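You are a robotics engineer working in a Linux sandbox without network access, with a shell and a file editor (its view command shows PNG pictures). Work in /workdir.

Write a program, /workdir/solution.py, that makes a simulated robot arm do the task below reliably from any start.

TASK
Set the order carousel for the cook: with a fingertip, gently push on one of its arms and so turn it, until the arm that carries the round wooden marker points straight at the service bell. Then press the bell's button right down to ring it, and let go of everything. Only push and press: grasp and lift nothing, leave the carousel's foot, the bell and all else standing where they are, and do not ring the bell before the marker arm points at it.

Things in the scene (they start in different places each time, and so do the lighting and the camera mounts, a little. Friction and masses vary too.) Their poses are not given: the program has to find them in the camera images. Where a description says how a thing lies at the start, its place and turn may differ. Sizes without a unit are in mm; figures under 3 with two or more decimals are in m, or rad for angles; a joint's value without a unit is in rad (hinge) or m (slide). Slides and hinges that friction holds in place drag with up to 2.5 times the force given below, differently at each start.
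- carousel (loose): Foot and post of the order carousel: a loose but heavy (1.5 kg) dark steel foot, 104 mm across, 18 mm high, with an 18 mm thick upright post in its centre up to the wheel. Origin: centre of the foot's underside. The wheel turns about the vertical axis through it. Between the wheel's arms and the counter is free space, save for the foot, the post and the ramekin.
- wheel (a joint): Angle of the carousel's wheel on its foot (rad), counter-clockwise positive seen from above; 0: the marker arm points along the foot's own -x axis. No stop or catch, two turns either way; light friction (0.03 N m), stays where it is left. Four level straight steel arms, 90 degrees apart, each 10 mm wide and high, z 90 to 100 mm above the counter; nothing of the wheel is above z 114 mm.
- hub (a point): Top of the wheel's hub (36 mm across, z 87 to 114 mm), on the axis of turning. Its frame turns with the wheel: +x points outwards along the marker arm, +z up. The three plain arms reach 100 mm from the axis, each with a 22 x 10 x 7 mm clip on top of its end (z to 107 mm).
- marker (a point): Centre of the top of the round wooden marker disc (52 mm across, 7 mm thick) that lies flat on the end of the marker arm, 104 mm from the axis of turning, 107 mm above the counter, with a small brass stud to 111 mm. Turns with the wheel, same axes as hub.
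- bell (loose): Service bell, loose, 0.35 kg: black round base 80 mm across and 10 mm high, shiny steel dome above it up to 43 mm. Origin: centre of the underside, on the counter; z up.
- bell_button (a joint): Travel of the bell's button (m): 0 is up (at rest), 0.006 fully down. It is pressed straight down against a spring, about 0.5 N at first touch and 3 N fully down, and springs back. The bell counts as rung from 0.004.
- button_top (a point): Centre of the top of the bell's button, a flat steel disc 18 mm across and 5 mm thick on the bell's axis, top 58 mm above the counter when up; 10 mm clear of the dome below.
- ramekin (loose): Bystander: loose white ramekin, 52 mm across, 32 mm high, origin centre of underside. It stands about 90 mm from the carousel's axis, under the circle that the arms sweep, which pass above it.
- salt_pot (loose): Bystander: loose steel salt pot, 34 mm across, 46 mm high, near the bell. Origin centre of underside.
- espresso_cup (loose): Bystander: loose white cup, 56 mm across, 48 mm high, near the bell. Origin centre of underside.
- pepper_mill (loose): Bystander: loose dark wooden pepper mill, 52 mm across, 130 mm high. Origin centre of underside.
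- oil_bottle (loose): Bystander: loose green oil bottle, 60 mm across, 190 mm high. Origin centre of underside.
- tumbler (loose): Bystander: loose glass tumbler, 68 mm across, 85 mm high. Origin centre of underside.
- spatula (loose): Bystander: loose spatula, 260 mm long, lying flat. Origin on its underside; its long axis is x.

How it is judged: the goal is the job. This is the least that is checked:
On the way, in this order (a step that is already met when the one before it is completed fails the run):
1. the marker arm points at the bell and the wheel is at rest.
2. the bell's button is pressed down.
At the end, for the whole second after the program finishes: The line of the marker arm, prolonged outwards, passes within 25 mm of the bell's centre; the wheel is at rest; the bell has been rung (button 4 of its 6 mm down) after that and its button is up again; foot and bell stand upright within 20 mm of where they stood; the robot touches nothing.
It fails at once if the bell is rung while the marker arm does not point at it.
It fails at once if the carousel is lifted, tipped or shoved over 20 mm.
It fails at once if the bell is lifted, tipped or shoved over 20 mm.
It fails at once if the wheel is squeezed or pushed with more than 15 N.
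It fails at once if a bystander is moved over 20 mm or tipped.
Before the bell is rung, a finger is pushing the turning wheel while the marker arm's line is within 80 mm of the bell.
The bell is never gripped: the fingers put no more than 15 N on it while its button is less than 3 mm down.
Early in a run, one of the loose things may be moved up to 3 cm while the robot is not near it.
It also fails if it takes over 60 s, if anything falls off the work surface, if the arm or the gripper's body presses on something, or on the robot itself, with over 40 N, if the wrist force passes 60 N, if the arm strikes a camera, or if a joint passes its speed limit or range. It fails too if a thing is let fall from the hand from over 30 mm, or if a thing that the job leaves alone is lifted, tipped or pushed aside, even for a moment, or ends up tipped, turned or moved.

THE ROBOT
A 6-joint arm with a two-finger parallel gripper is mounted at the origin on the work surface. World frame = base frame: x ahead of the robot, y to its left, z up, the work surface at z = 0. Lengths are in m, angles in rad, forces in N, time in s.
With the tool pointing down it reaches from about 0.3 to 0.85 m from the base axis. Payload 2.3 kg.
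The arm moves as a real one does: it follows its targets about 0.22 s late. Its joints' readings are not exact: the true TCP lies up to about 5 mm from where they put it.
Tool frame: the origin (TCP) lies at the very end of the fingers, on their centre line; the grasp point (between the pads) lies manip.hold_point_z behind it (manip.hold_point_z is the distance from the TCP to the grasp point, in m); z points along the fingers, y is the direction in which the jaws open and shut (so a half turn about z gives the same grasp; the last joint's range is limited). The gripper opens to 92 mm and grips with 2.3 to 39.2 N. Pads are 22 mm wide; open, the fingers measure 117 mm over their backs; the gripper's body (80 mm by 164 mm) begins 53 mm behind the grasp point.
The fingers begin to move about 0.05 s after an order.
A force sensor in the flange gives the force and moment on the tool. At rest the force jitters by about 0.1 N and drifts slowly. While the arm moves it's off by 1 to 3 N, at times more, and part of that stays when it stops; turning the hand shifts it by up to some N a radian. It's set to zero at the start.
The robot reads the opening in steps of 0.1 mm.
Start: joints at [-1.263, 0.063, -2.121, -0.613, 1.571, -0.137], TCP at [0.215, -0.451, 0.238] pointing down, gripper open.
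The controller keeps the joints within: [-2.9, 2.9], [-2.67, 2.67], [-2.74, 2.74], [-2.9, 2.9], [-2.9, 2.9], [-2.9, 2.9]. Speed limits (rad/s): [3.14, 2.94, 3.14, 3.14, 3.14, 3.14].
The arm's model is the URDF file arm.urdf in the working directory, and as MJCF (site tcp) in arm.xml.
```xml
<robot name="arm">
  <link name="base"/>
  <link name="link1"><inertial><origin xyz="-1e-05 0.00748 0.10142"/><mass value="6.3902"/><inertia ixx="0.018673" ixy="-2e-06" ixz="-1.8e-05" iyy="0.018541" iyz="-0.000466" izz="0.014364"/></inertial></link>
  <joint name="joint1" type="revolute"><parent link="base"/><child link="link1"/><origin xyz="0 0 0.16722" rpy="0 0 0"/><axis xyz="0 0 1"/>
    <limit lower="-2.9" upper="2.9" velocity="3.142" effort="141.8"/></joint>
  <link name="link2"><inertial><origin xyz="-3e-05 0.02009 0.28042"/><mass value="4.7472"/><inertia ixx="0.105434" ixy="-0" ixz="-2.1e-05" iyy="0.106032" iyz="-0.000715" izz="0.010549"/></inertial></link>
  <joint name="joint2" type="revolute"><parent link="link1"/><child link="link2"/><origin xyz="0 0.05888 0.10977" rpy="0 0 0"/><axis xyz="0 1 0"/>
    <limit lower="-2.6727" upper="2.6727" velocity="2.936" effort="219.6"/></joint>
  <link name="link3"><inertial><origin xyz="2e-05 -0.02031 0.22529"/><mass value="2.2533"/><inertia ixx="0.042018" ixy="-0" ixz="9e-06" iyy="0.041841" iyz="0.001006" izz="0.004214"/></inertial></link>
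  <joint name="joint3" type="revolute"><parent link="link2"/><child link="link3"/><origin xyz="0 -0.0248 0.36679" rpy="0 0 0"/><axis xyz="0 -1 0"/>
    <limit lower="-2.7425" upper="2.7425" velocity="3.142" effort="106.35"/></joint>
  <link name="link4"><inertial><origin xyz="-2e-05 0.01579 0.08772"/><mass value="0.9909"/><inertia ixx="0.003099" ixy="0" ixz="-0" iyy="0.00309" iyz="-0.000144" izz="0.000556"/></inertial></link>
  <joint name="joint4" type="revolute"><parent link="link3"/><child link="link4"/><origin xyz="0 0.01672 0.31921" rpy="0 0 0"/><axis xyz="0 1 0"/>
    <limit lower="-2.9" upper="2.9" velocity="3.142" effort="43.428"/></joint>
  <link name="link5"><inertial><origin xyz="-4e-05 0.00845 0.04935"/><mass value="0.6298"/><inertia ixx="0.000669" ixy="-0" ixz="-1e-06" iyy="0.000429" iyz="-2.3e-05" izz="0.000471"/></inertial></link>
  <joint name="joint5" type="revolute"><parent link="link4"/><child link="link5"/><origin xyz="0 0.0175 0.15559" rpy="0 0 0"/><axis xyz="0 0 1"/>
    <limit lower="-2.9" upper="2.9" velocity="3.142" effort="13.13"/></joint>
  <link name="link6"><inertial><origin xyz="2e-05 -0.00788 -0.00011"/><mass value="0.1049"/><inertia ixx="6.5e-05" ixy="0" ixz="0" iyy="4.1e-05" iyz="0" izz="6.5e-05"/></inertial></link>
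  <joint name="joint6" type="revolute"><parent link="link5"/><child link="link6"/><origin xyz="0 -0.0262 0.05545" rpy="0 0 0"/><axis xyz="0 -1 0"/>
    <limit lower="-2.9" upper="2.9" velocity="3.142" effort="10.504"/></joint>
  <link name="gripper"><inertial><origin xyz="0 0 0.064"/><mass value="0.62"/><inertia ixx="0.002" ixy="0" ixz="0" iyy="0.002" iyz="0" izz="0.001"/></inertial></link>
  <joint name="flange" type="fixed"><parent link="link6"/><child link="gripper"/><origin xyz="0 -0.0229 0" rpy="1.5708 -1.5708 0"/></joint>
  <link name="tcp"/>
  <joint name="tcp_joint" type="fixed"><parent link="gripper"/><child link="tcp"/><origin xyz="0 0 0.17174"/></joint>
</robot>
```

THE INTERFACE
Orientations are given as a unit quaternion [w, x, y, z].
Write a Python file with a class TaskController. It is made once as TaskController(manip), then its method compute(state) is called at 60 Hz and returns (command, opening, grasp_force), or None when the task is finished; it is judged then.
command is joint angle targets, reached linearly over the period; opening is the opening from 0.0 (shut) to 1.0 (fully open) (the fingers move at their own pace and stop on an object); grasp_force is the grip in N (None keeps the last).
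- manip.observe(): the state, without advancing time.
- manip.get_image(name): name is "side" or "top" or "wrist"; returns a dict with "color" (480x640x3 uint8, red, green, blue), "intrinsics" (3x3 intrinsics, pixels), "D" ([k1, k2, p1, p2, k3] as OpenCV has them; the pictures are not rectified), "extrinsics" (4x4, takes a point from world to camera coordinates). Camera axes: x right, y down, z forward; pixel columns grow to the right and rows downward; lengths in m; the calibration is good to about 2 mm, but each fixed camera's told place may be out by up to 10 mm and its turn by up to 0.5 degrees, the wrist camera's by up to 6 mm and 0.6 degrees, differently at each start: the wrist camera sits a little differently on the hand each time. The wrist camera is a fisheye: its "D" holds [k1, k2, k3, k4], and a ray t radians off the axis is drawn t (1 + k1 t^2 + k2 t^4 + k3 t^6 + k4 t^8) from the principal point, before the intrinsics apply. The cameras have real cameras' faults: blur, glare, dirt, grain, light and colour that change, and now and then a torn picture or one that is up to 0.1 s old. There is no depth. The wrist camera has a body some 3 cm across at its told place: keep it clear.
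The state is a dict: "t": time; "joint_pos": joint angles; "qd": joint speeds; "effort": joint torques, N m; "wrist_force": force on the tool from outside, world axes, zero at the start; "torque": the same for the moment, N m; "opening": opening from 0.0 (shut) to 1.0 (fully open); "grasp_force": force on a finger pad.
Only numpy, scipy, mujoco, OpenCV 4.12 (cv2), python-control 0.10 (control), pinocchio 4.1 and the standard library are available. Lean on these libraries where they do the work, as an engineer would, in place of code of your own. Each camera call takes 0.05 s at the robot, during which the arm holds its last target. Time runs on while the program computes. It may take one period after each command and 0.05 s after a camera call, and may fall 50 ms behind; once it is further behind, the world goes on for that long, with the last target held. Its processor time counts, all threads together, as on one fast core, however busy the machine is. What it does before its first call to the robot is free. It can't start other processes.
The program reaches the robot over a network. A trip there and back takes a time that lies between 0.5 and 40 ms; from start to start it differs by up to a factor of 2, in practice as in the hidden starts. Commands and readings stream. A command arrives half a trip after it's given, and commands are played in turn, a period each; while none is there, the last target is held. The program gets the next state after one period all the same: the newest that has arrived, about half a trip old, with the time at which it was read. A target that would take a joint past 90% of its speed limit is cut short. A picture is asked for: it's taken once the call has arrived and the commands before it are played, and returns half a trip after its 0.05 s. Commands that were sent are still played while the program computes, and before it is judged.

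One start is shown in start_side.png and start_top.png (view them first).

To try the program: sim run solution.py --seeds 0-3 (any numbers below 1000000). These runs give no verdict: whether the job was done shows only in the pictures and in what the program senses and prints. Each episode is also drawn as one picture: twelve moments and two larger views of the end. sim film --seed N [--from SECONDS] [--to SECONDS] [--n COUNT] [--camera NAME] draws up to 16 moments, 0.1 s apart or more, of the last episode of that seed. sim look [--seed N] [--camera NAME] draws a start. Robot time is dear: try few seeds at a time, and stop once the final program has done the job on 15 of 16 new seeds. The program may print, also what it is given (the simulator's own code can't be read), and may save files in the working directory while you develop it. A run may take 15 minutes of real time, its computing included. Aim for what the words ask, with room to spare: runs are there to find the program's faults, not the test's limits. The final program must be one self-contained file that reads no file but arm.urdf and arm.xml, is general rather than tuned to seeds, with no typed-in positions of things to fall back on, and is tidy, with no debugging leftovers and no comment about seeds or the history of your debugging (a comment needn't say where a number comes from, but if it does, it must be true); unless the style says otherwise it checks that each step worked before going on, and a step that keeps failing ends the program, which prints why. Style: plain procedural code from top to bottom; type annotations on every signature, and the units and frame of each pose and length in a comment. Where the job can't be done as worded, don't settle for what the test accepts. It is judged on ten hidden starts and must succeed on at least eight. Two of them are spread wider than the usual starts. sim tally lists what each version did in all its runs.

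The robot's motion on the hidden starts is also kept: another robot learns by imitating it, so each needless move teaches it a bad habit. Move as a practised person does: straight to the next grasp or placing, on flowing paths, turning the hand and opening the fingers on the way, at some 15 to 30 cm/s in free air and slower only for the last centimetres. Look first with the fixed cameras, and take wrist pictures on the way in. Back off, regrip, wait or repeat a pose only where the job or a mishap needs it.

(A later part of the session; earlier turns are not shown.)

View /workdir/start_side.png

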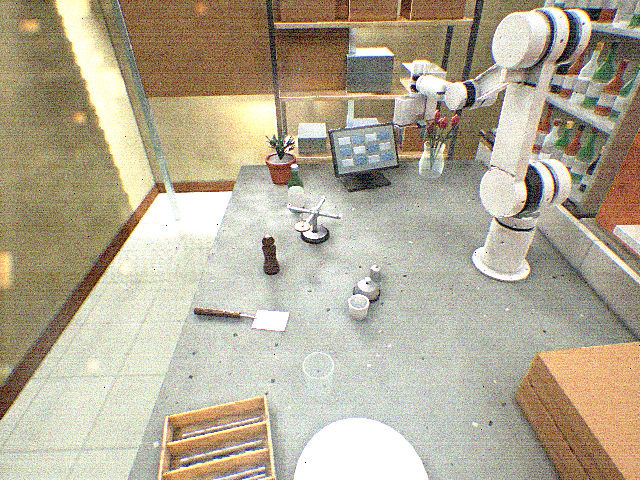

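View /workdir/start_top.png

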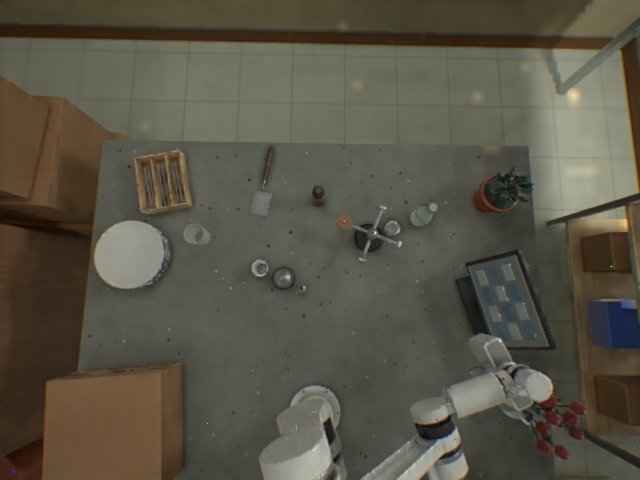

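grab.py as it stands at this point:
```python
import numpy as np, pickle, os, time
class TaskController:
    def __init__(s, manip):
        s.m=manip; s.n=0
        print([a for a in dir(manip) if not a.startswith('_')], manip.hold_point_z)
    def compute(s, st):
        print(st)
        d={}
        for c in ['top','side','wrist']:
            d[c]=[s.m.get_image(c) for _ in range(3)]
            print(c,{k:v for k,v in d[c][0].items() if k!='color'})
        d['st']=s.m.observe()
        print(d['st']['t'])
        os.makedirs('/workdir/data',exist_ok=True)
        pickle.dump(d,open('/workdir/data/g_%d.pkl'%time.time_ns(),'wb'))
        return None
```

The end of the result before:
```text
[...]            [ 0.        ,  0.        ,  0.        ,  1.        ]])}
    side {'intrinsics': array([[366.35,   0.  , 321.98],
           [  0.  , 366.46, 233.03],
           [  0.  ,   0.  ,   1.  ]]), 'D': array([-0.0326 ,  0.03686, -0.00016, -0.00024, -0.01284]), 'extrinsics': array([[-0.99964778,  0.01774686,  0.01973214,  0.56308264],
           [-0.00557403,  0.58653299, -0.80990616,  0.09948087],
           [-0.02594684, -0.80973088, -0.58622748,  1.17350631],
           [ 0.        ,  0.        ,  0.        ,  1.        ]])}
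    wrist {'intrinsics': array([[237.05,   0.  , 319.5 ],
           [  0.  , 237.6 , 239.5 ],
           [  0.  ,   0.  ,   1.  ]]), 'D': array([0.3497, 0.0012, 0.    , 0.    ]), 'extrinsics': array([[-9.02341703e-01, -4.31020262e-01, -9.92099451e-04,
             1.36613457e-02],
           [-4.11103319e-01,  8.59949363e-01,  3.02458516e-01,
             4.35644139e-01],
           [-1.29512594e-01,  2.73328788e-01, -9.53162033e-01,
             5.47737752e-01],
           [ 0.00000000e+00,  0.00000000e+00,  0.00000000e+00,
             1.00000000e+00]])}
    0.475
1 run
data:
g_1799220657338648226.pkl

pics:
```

```bash
cd /workdir; sim run grab.py --seeds 1-7 | grep -v '^  '; sim look --seed 1; sim tally; ls . data pics
```

```text
seed 1: ran (1.77 s)
seed 2: ran (1.77 s)
seed 3: ran (1.77 s)
seed 4: ran (1.79 s)
seed 5: ran (1.77 s)
seed 6: ran (1.77 s)
seed 7: ran (1.77 s)
7 run
picture: /workdir/pics/look_1.png
version 1, grab.py: 8 runs, on seeds 0-7; peak wrist force 0 N, highest fall 0 mm, largest shift of a thing to be left alone 0 mm
The program as it stands hasn't run.
.:
arm.urdf
arm.xml
data
grab.py
pics
start_side.png
start_top.png

data:
g_1799220657338648226.pkl
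g_1799220682029290242.pkl
g_1799220682826227087.pkl
g_1799220683573902169.pkl
g_1799220684124186916.pkl
g_1799220699424944930.pkl
g_1799220699482097700.pkl
g_1799220702199768404.pkl

pics:
look_1.png
```

```bash
cd /workdir; cat > v.py <<'E'
import pickle,glob,cv2,numpy as np
fs=sorted(glob.glob('data/g_*.pkl'))
D=[pickle.load(open(f,'rb')) for f in fs]
for c in ['top','side','wrist']:
    ims=[d[c][0]['color'][:,:,::-1] for d in D]
    cv2.imwrite(f'pics/all_{c}.png',np.vstack([np.hstack(ims[i:i+3]+[np.zeros_like(ims[0])]*(3-len(ims[i:i+3]))) for i in range(0,8,3)]))
    for d in D:
        E=d[c][0]['extrinsics'];print(c,np.round(-E[:3,:3].T@E[:3,3],3),np.round(E[2,:3],2))
E
python v.py
```

View /workdir/pics/all_top.png

View /workdir/pics/all_side.png

View /workdir/pics/all_wrist.png

```text
top [ 0.414 -0.043  1.225] [ 0.13 -0.   -0.99]
top [ 0.419 -0.032  1.253] [ 0.11  0.01 -0.99]
top [ 0.393 -0.045  1.245] [ 0.14  0.02 -0.99]
top [ 0.406 -0.016  1.253] [ 0.14 -0.02 -0.99]
top [ 0.391 -0.031  1.243] [ 0.14  0.   -0.99]
top [ 0.429 -0.045  1.239] [ 0.12 -0.   -0.99]
top [ 0.403 -0.02   1.234] [ 0.13 -0.02 -0.99]
top [ 0.387 -0.042  1.228] [ 0.15  0.02 -0.99]
side [0.594 0.882 0.757] [-0.03 -0.81 -0.59]
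side [0.573 0.91  0.76 ] [-0.02 -0.83 -0.56]
side [0.609 0.867 0.787] [-0.06 -0.8  -0.6 ]
side [0.591 0.902 0.795] [-0.01 -0.8  -0.6 ]
side [0.594 0.896 0.772] [-0.03 -0.81 -0.59]
side [0.592 0.886 0.774] [-0.04 -0.82 -0.57]
side [0.574 0.892 0.78 ] [-0.02 -0.81 -0.58]
side [0.574 0.88  0.78 ] [-0.02 -0.79 -0.61]
wrist [ 0.262 -0.518  0.39 ] [-0.13  0.27 -0.95]
wrist [ 0.262 -0.518  0.39 ] [-0.13  0.27 -0.95]
wrist [ 0.262 -0.518  0.39 ] [-0.13  0.27 -0.95]
wrist [ 0.262 -0.518  0.39 ] [-0.13  0.27 -0.95]
wrist [ 0.262 -0.518  0.39 ] [-0.13  0.27 -0.95]
wrist [ 0.262 -0.518  0.39 ] [-0.13  0.27 -0.95]
wrist [ 0.262 -0.518  0.39 ] [-0.13  0.27 -0.95]
wrist [ 0.262 -0.518  0.39 ] [-0.13  0.27 -0.95]
```

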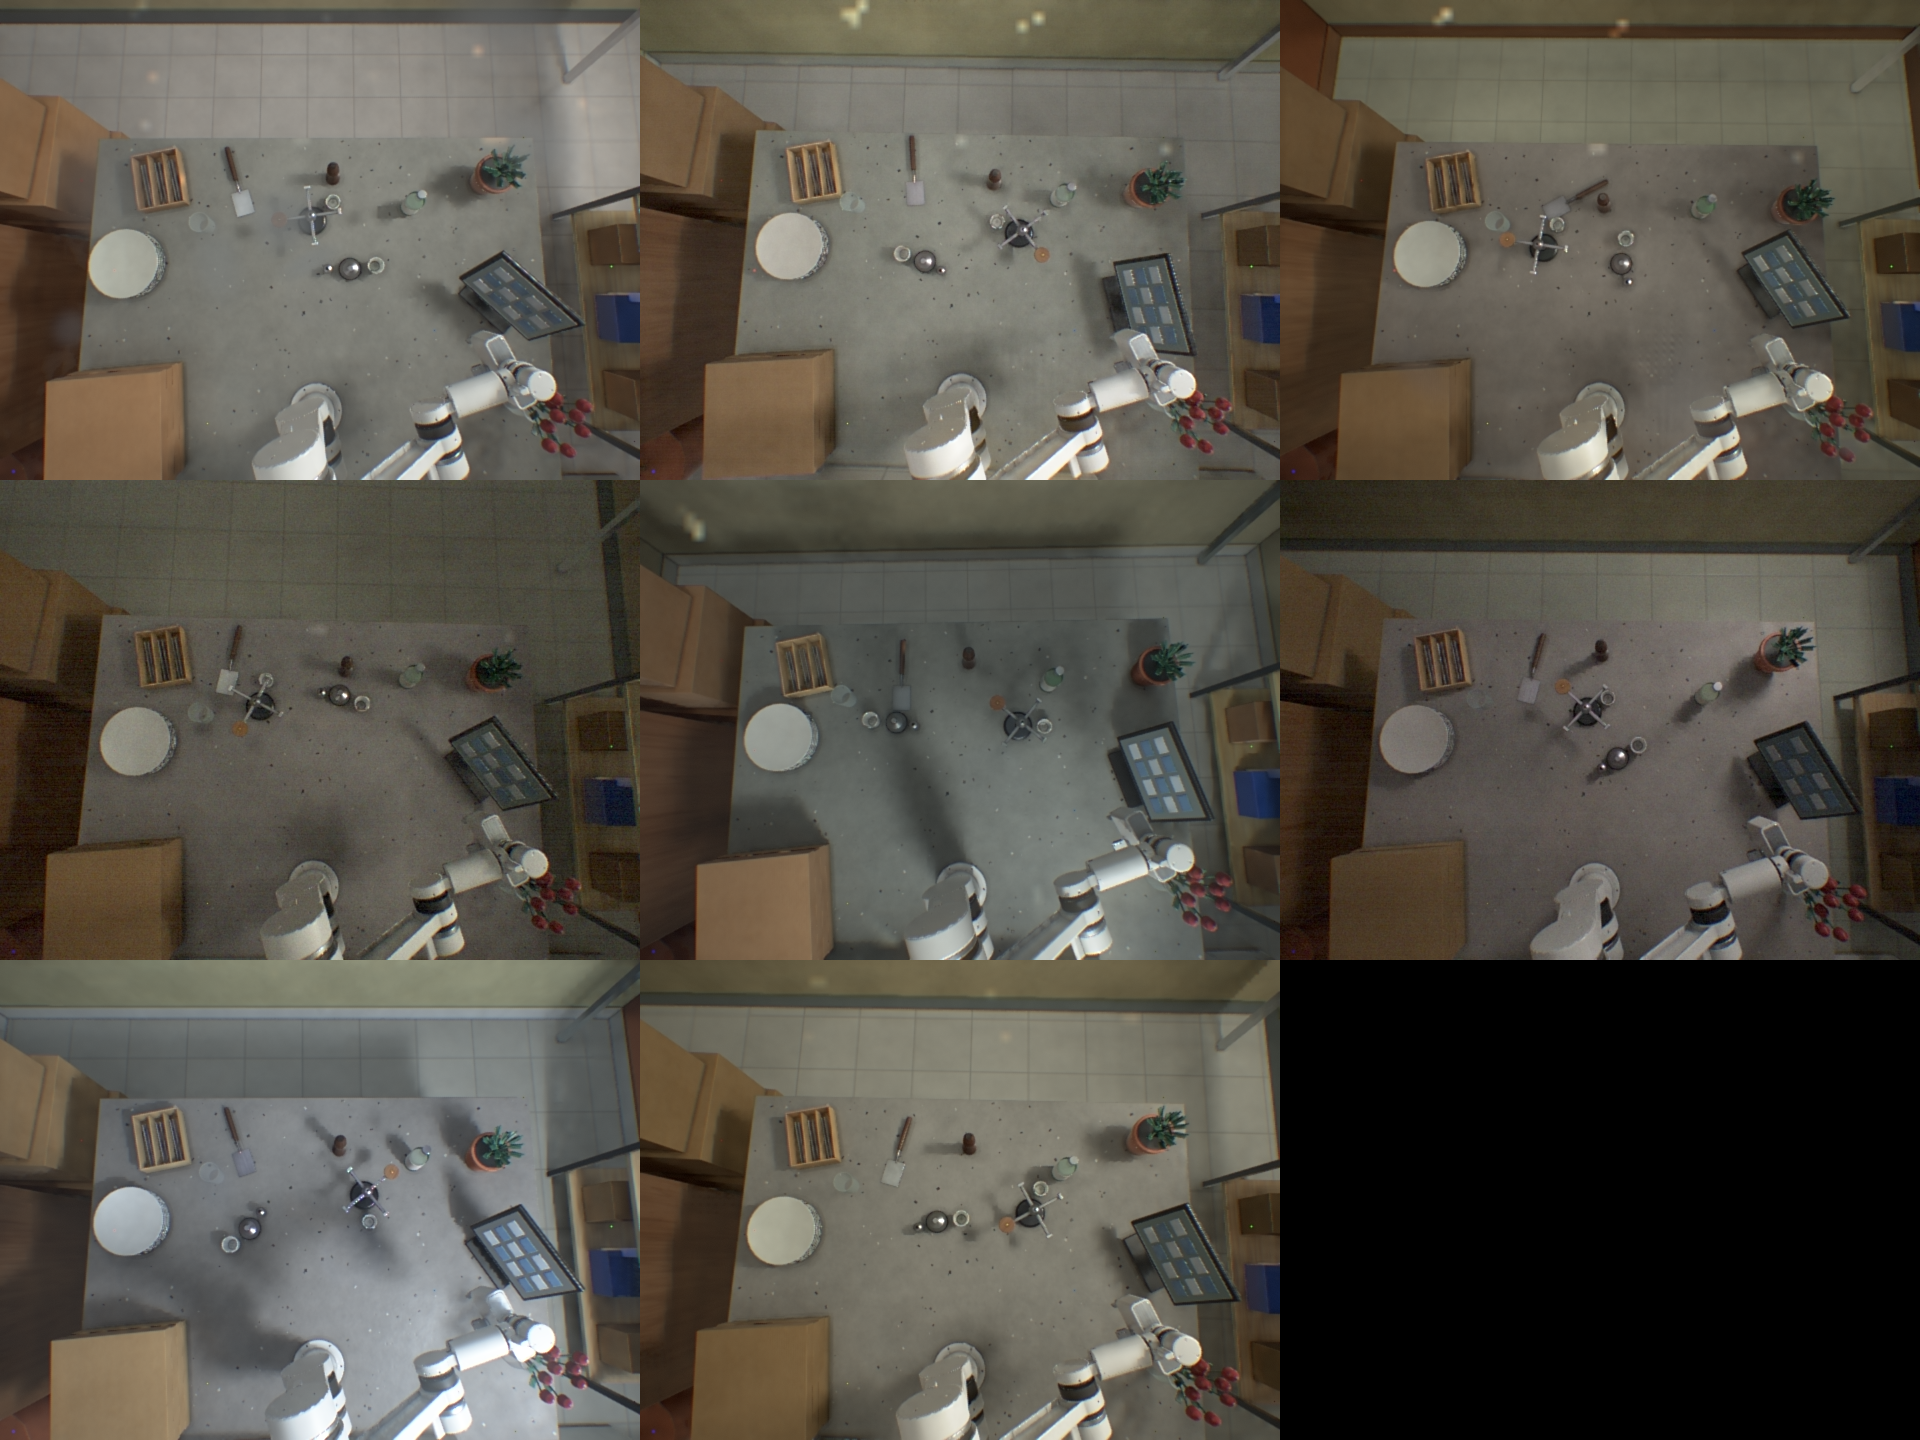

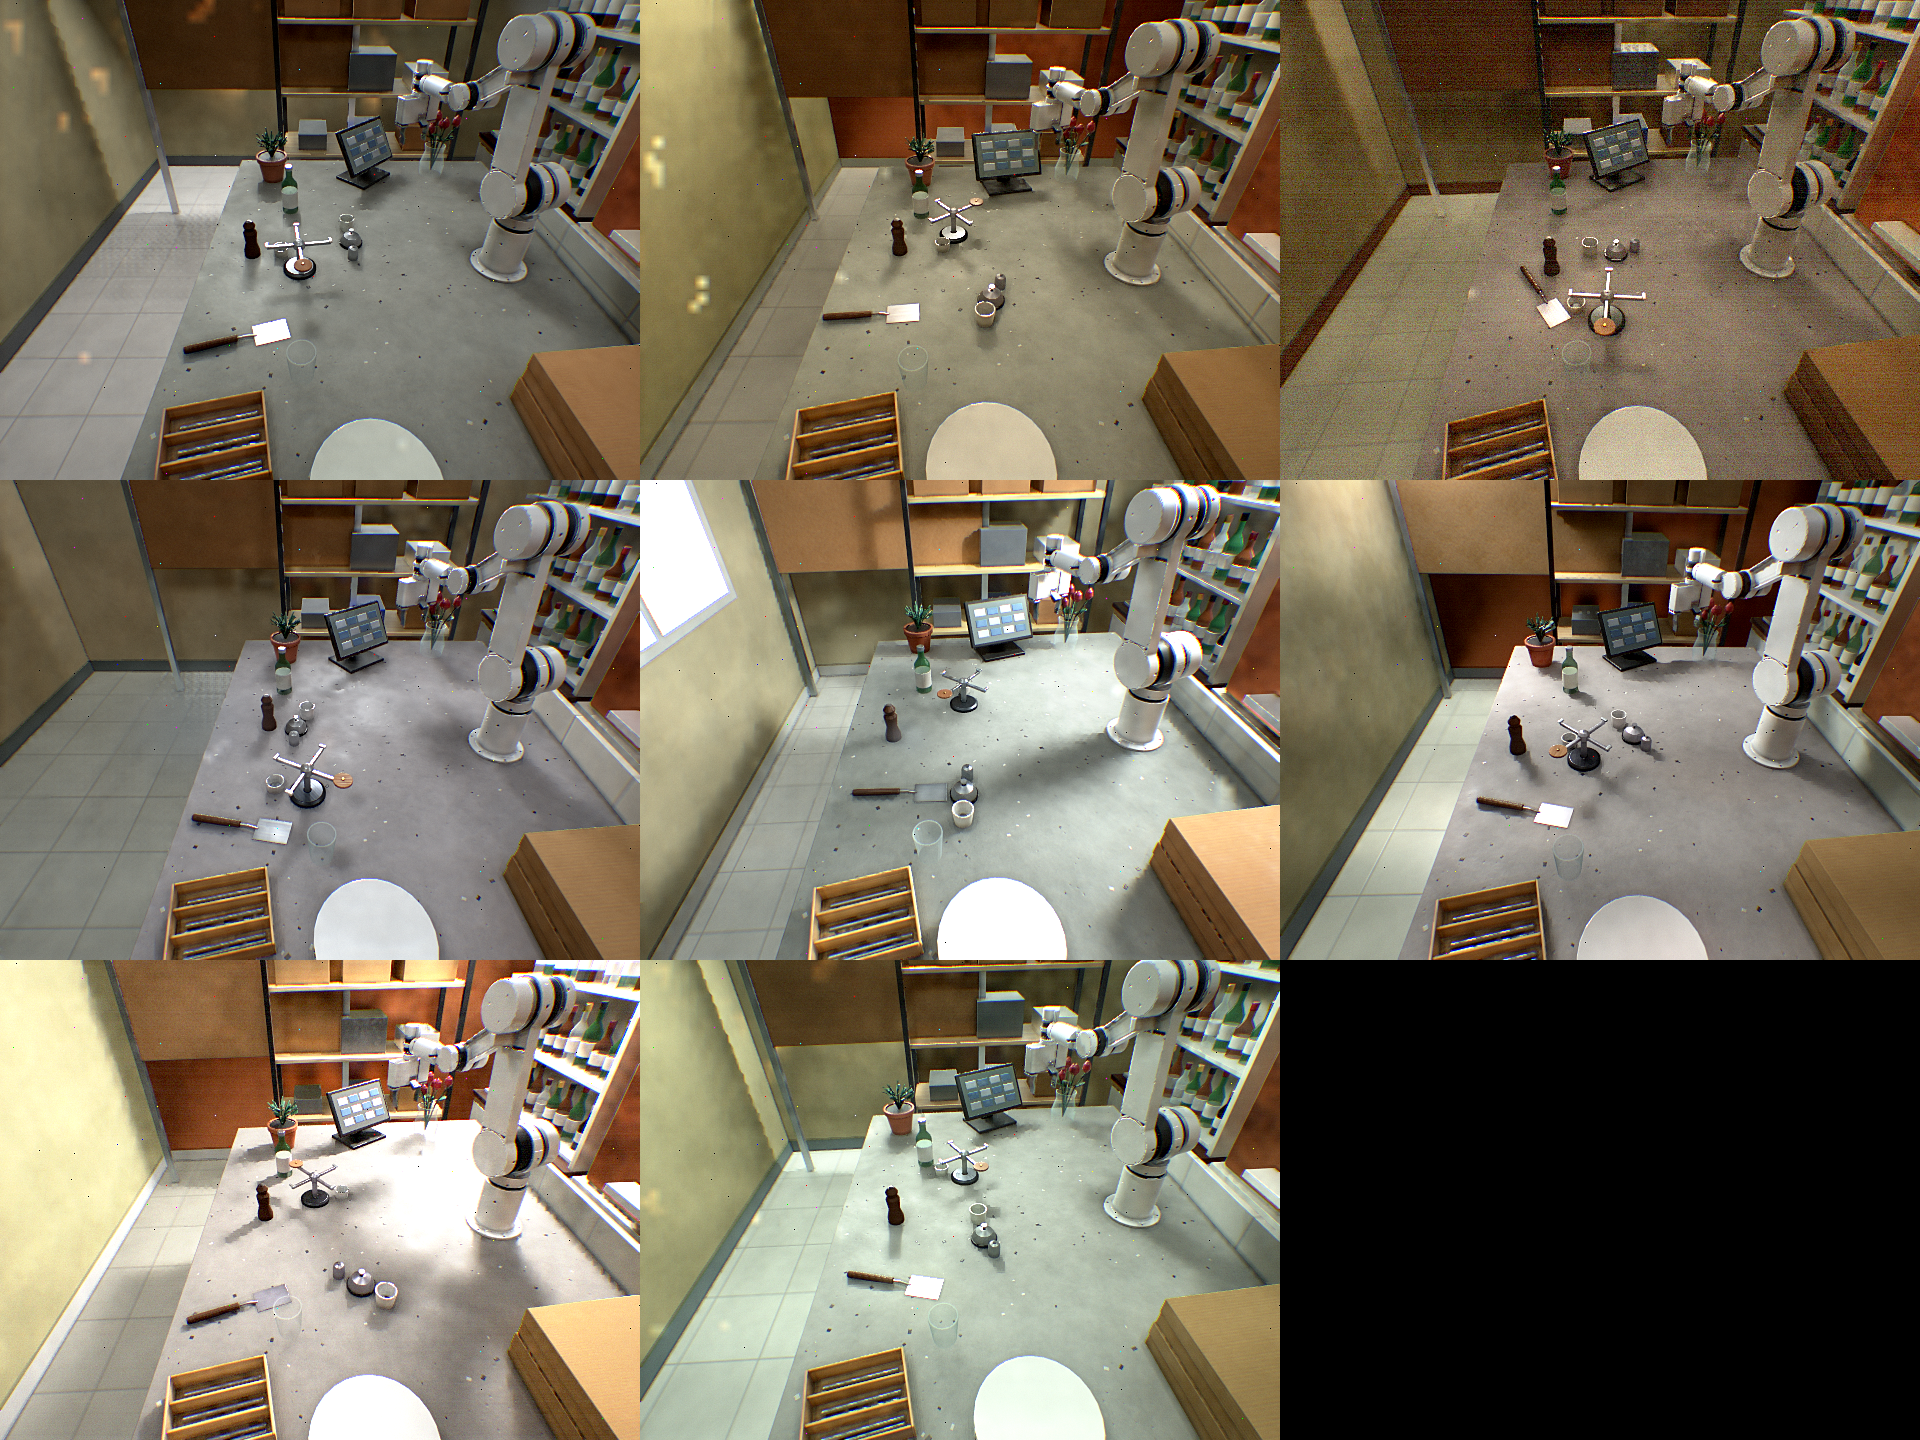

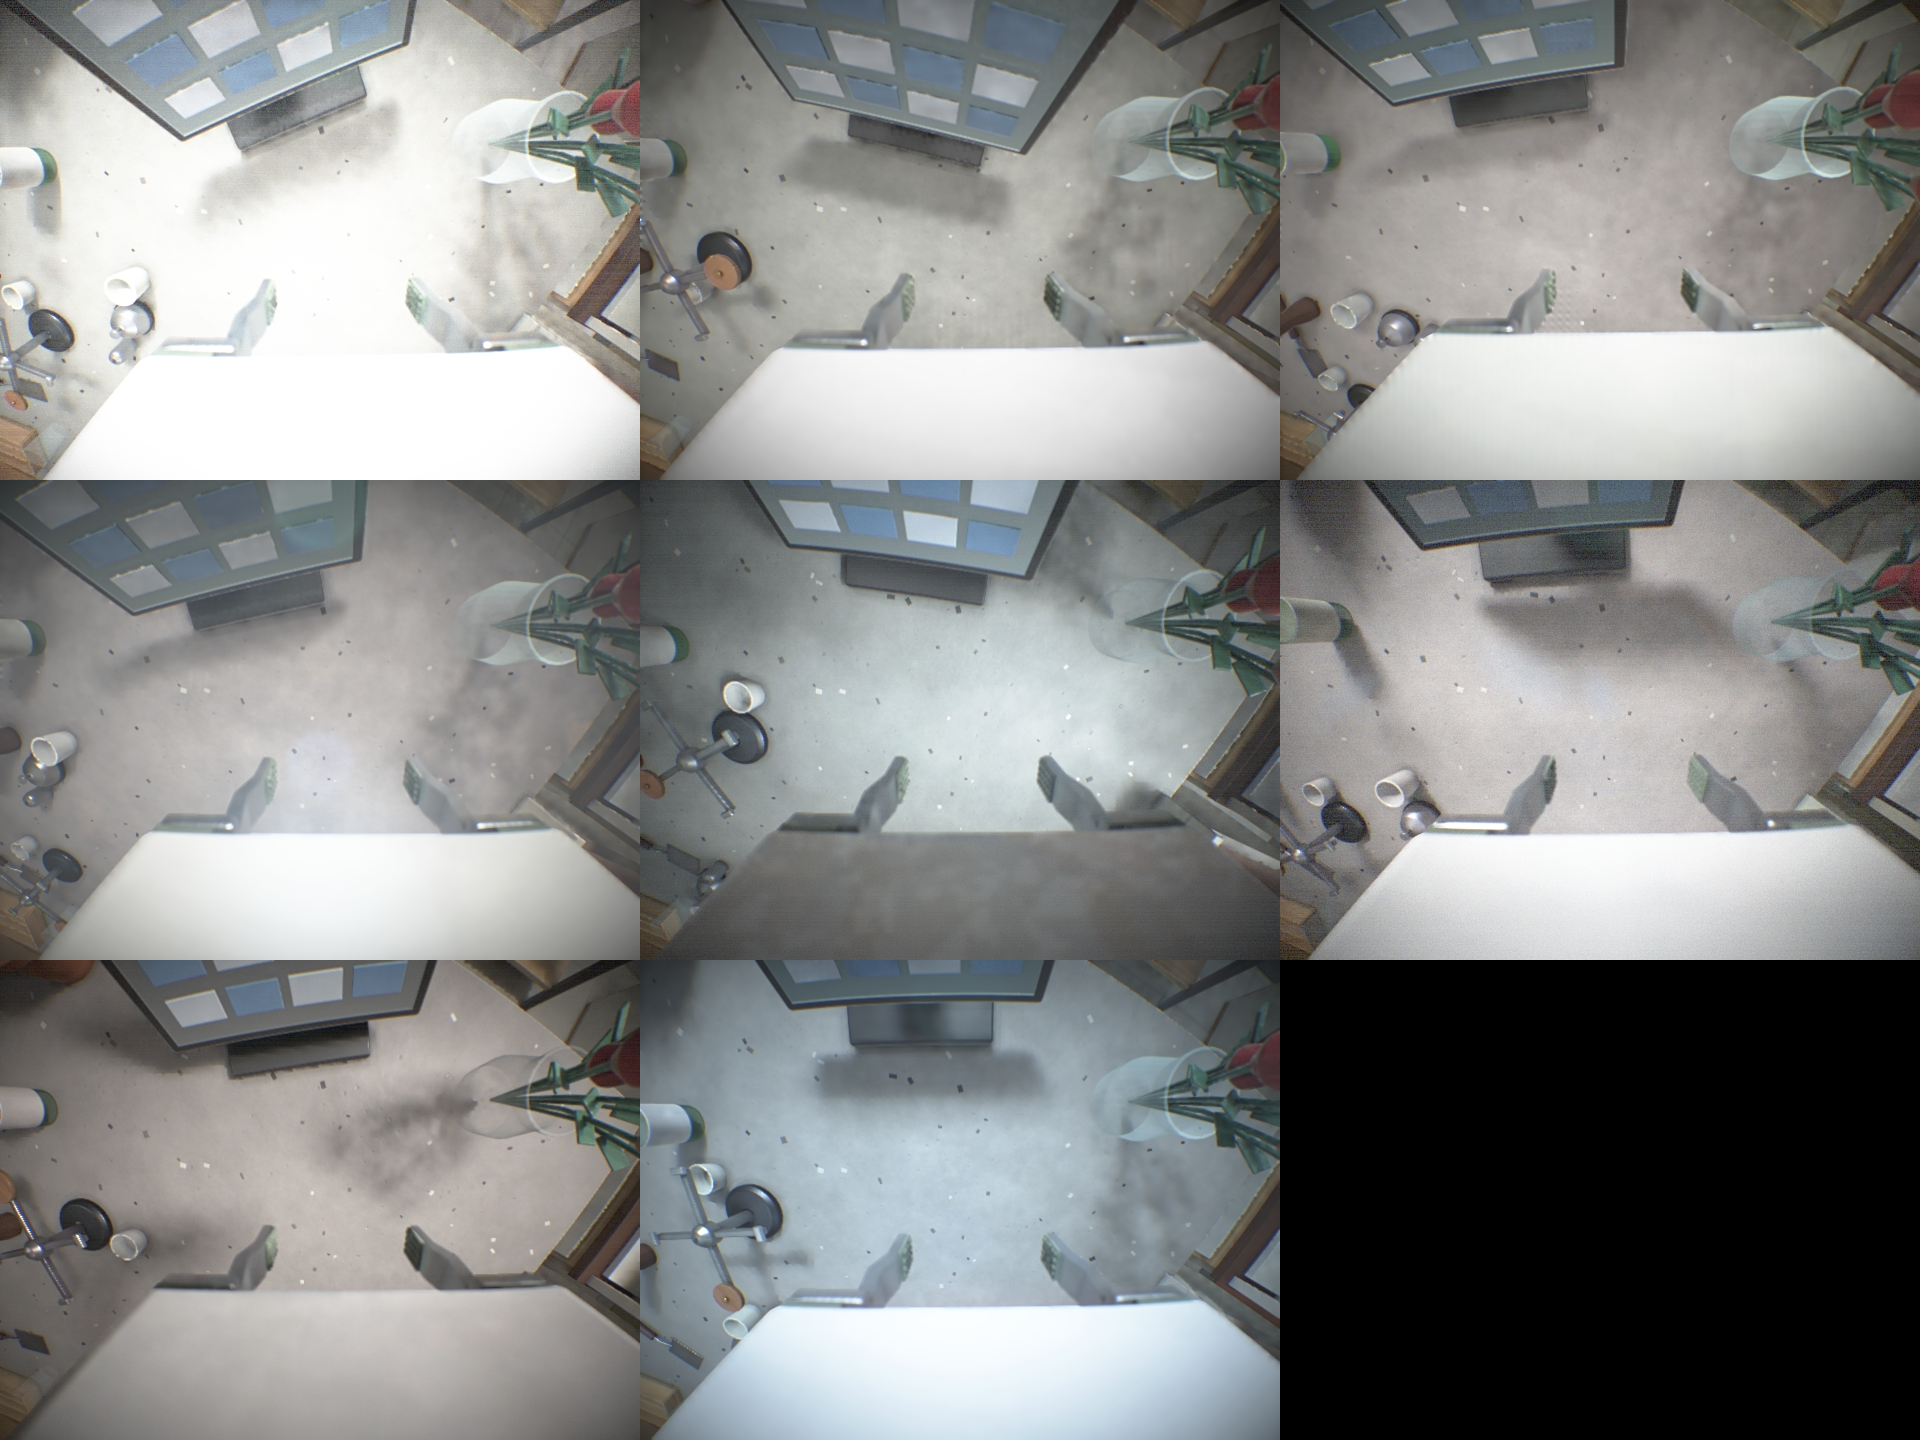

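```bash
cd /workdir; cat > v.py <<'E'
import pickle,glob,cv2,numpy as np
fs=sorted(glob.glob('data/g_*.pkl'))
D=[pickle.load(open(f,'rb')) for f in fs]
for c,(x0,x1,y0,y1) in {'top':(180,450,150,310),'side':(200,470,180,350)}.items():
    ims=[cv2.resize(np.mean([k['color'] for k in d[c]],0).astype(np.uint8)[y0:y1,x0:x1,::-1],None,fx=3.5,fy=3.5,interpolation=cv2.INTER_CUBIC) for d in D]
    cv2.imwrite(f'pics/all_{c}.png',np.vstack([np.hstack(ims[i:i+2]) for i in range(0,8,2)]))
import mujoco
m=mujoco.MjModel.from_xml_path('arm.xml');dd=mujoco.MjData(m)
for d in D[:3]:
    dd.qpos[:]=d['st']['joint_pos'];mujoco.mj_kinematics(m,dd)
    T=np.eye(4);T[:3,:3]=dd.site_xmat[0].reshape(3,3);T[:3,3]=dd.site_xpos[0]
    print(np.round(T,4));print(np.round(np.linalg.inv(d['wrist'][0]['extrinsics']@T),4))
E
python v.py
```

View /workdir/pics/all_top.png

View /workdir/pics/all_side.png

```text
[[ 4.303e-01 -9.027e-01 -3.000e-04  2.151e-01]
 [-9.027e-01 -4.303e-01  8.000e-04 -4.511e-01]
 [-9.000e-04 -1.000e-04 -1.000e+00  2.383e-01]
 [ 0.000e+00  0.000e+00  0.000e+00  1.000e+00]]
[[ 9.000e-04 -9.534e-01 -3.016e-01  8.100e-02]
 [ 1.000e+00  1.100e-03 -6.000e-04 -1.370e-02]
 [ 9.000e-04 -3.016e-01  9.534e-01 -1.521e-01]
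 [ 0.000e+00  0.000e+00  0.000e+00  1.000e+00]]
[[ 4.303e-01 -9.027e-01 -2.000e-04  2.151e-01]
 [-9.027e-01 -4.303e-01  8.000e-04 -4.512e-01]
 [-9.000e-04 -1.000e-04 -1.000e+00  2.383e-01]
 [ 0.000e+00  0.000e+00  0.000e+00  1.000e+00]]
[[ 8.000e-04 -9.534e-01 -3.016e-01  8.100e-02]
 [ 1.000e+00  1.100e-03 -6.000e-04 -1.370e-02]
 [ 9.000e-04 -3.016e-01  9.534e-01 -1.521e-01]
 [ 0.000e+00  0.000e+00  0.000e+00  1.000e+00]]
[[ 4.302e-01 -9.027e-01 -2.000e-04  2.151e-01]
 [-9.027e-01 -4.302e-01  8.000e-04 -4.512e-01]
 [-8.000e-04 -1.000e-04 -1.000e+00  2.383e-01]
 [ 0.000e+00  0.000e+00  0.000e+00  1.000e+00]]
[[ 9.000e-04 -9.534e-01 -3.017e-01  8.100e-02]
 [ 1.000e+00  1.100e-03 -6.000e-04 -1.370e-02]
 [ 9.000e-04 -3.017e-01  9.534e-01 -1.521e-01]
 [ 0.000e+00  0.000e+00  0.000e+00  1.000e+00]]
```

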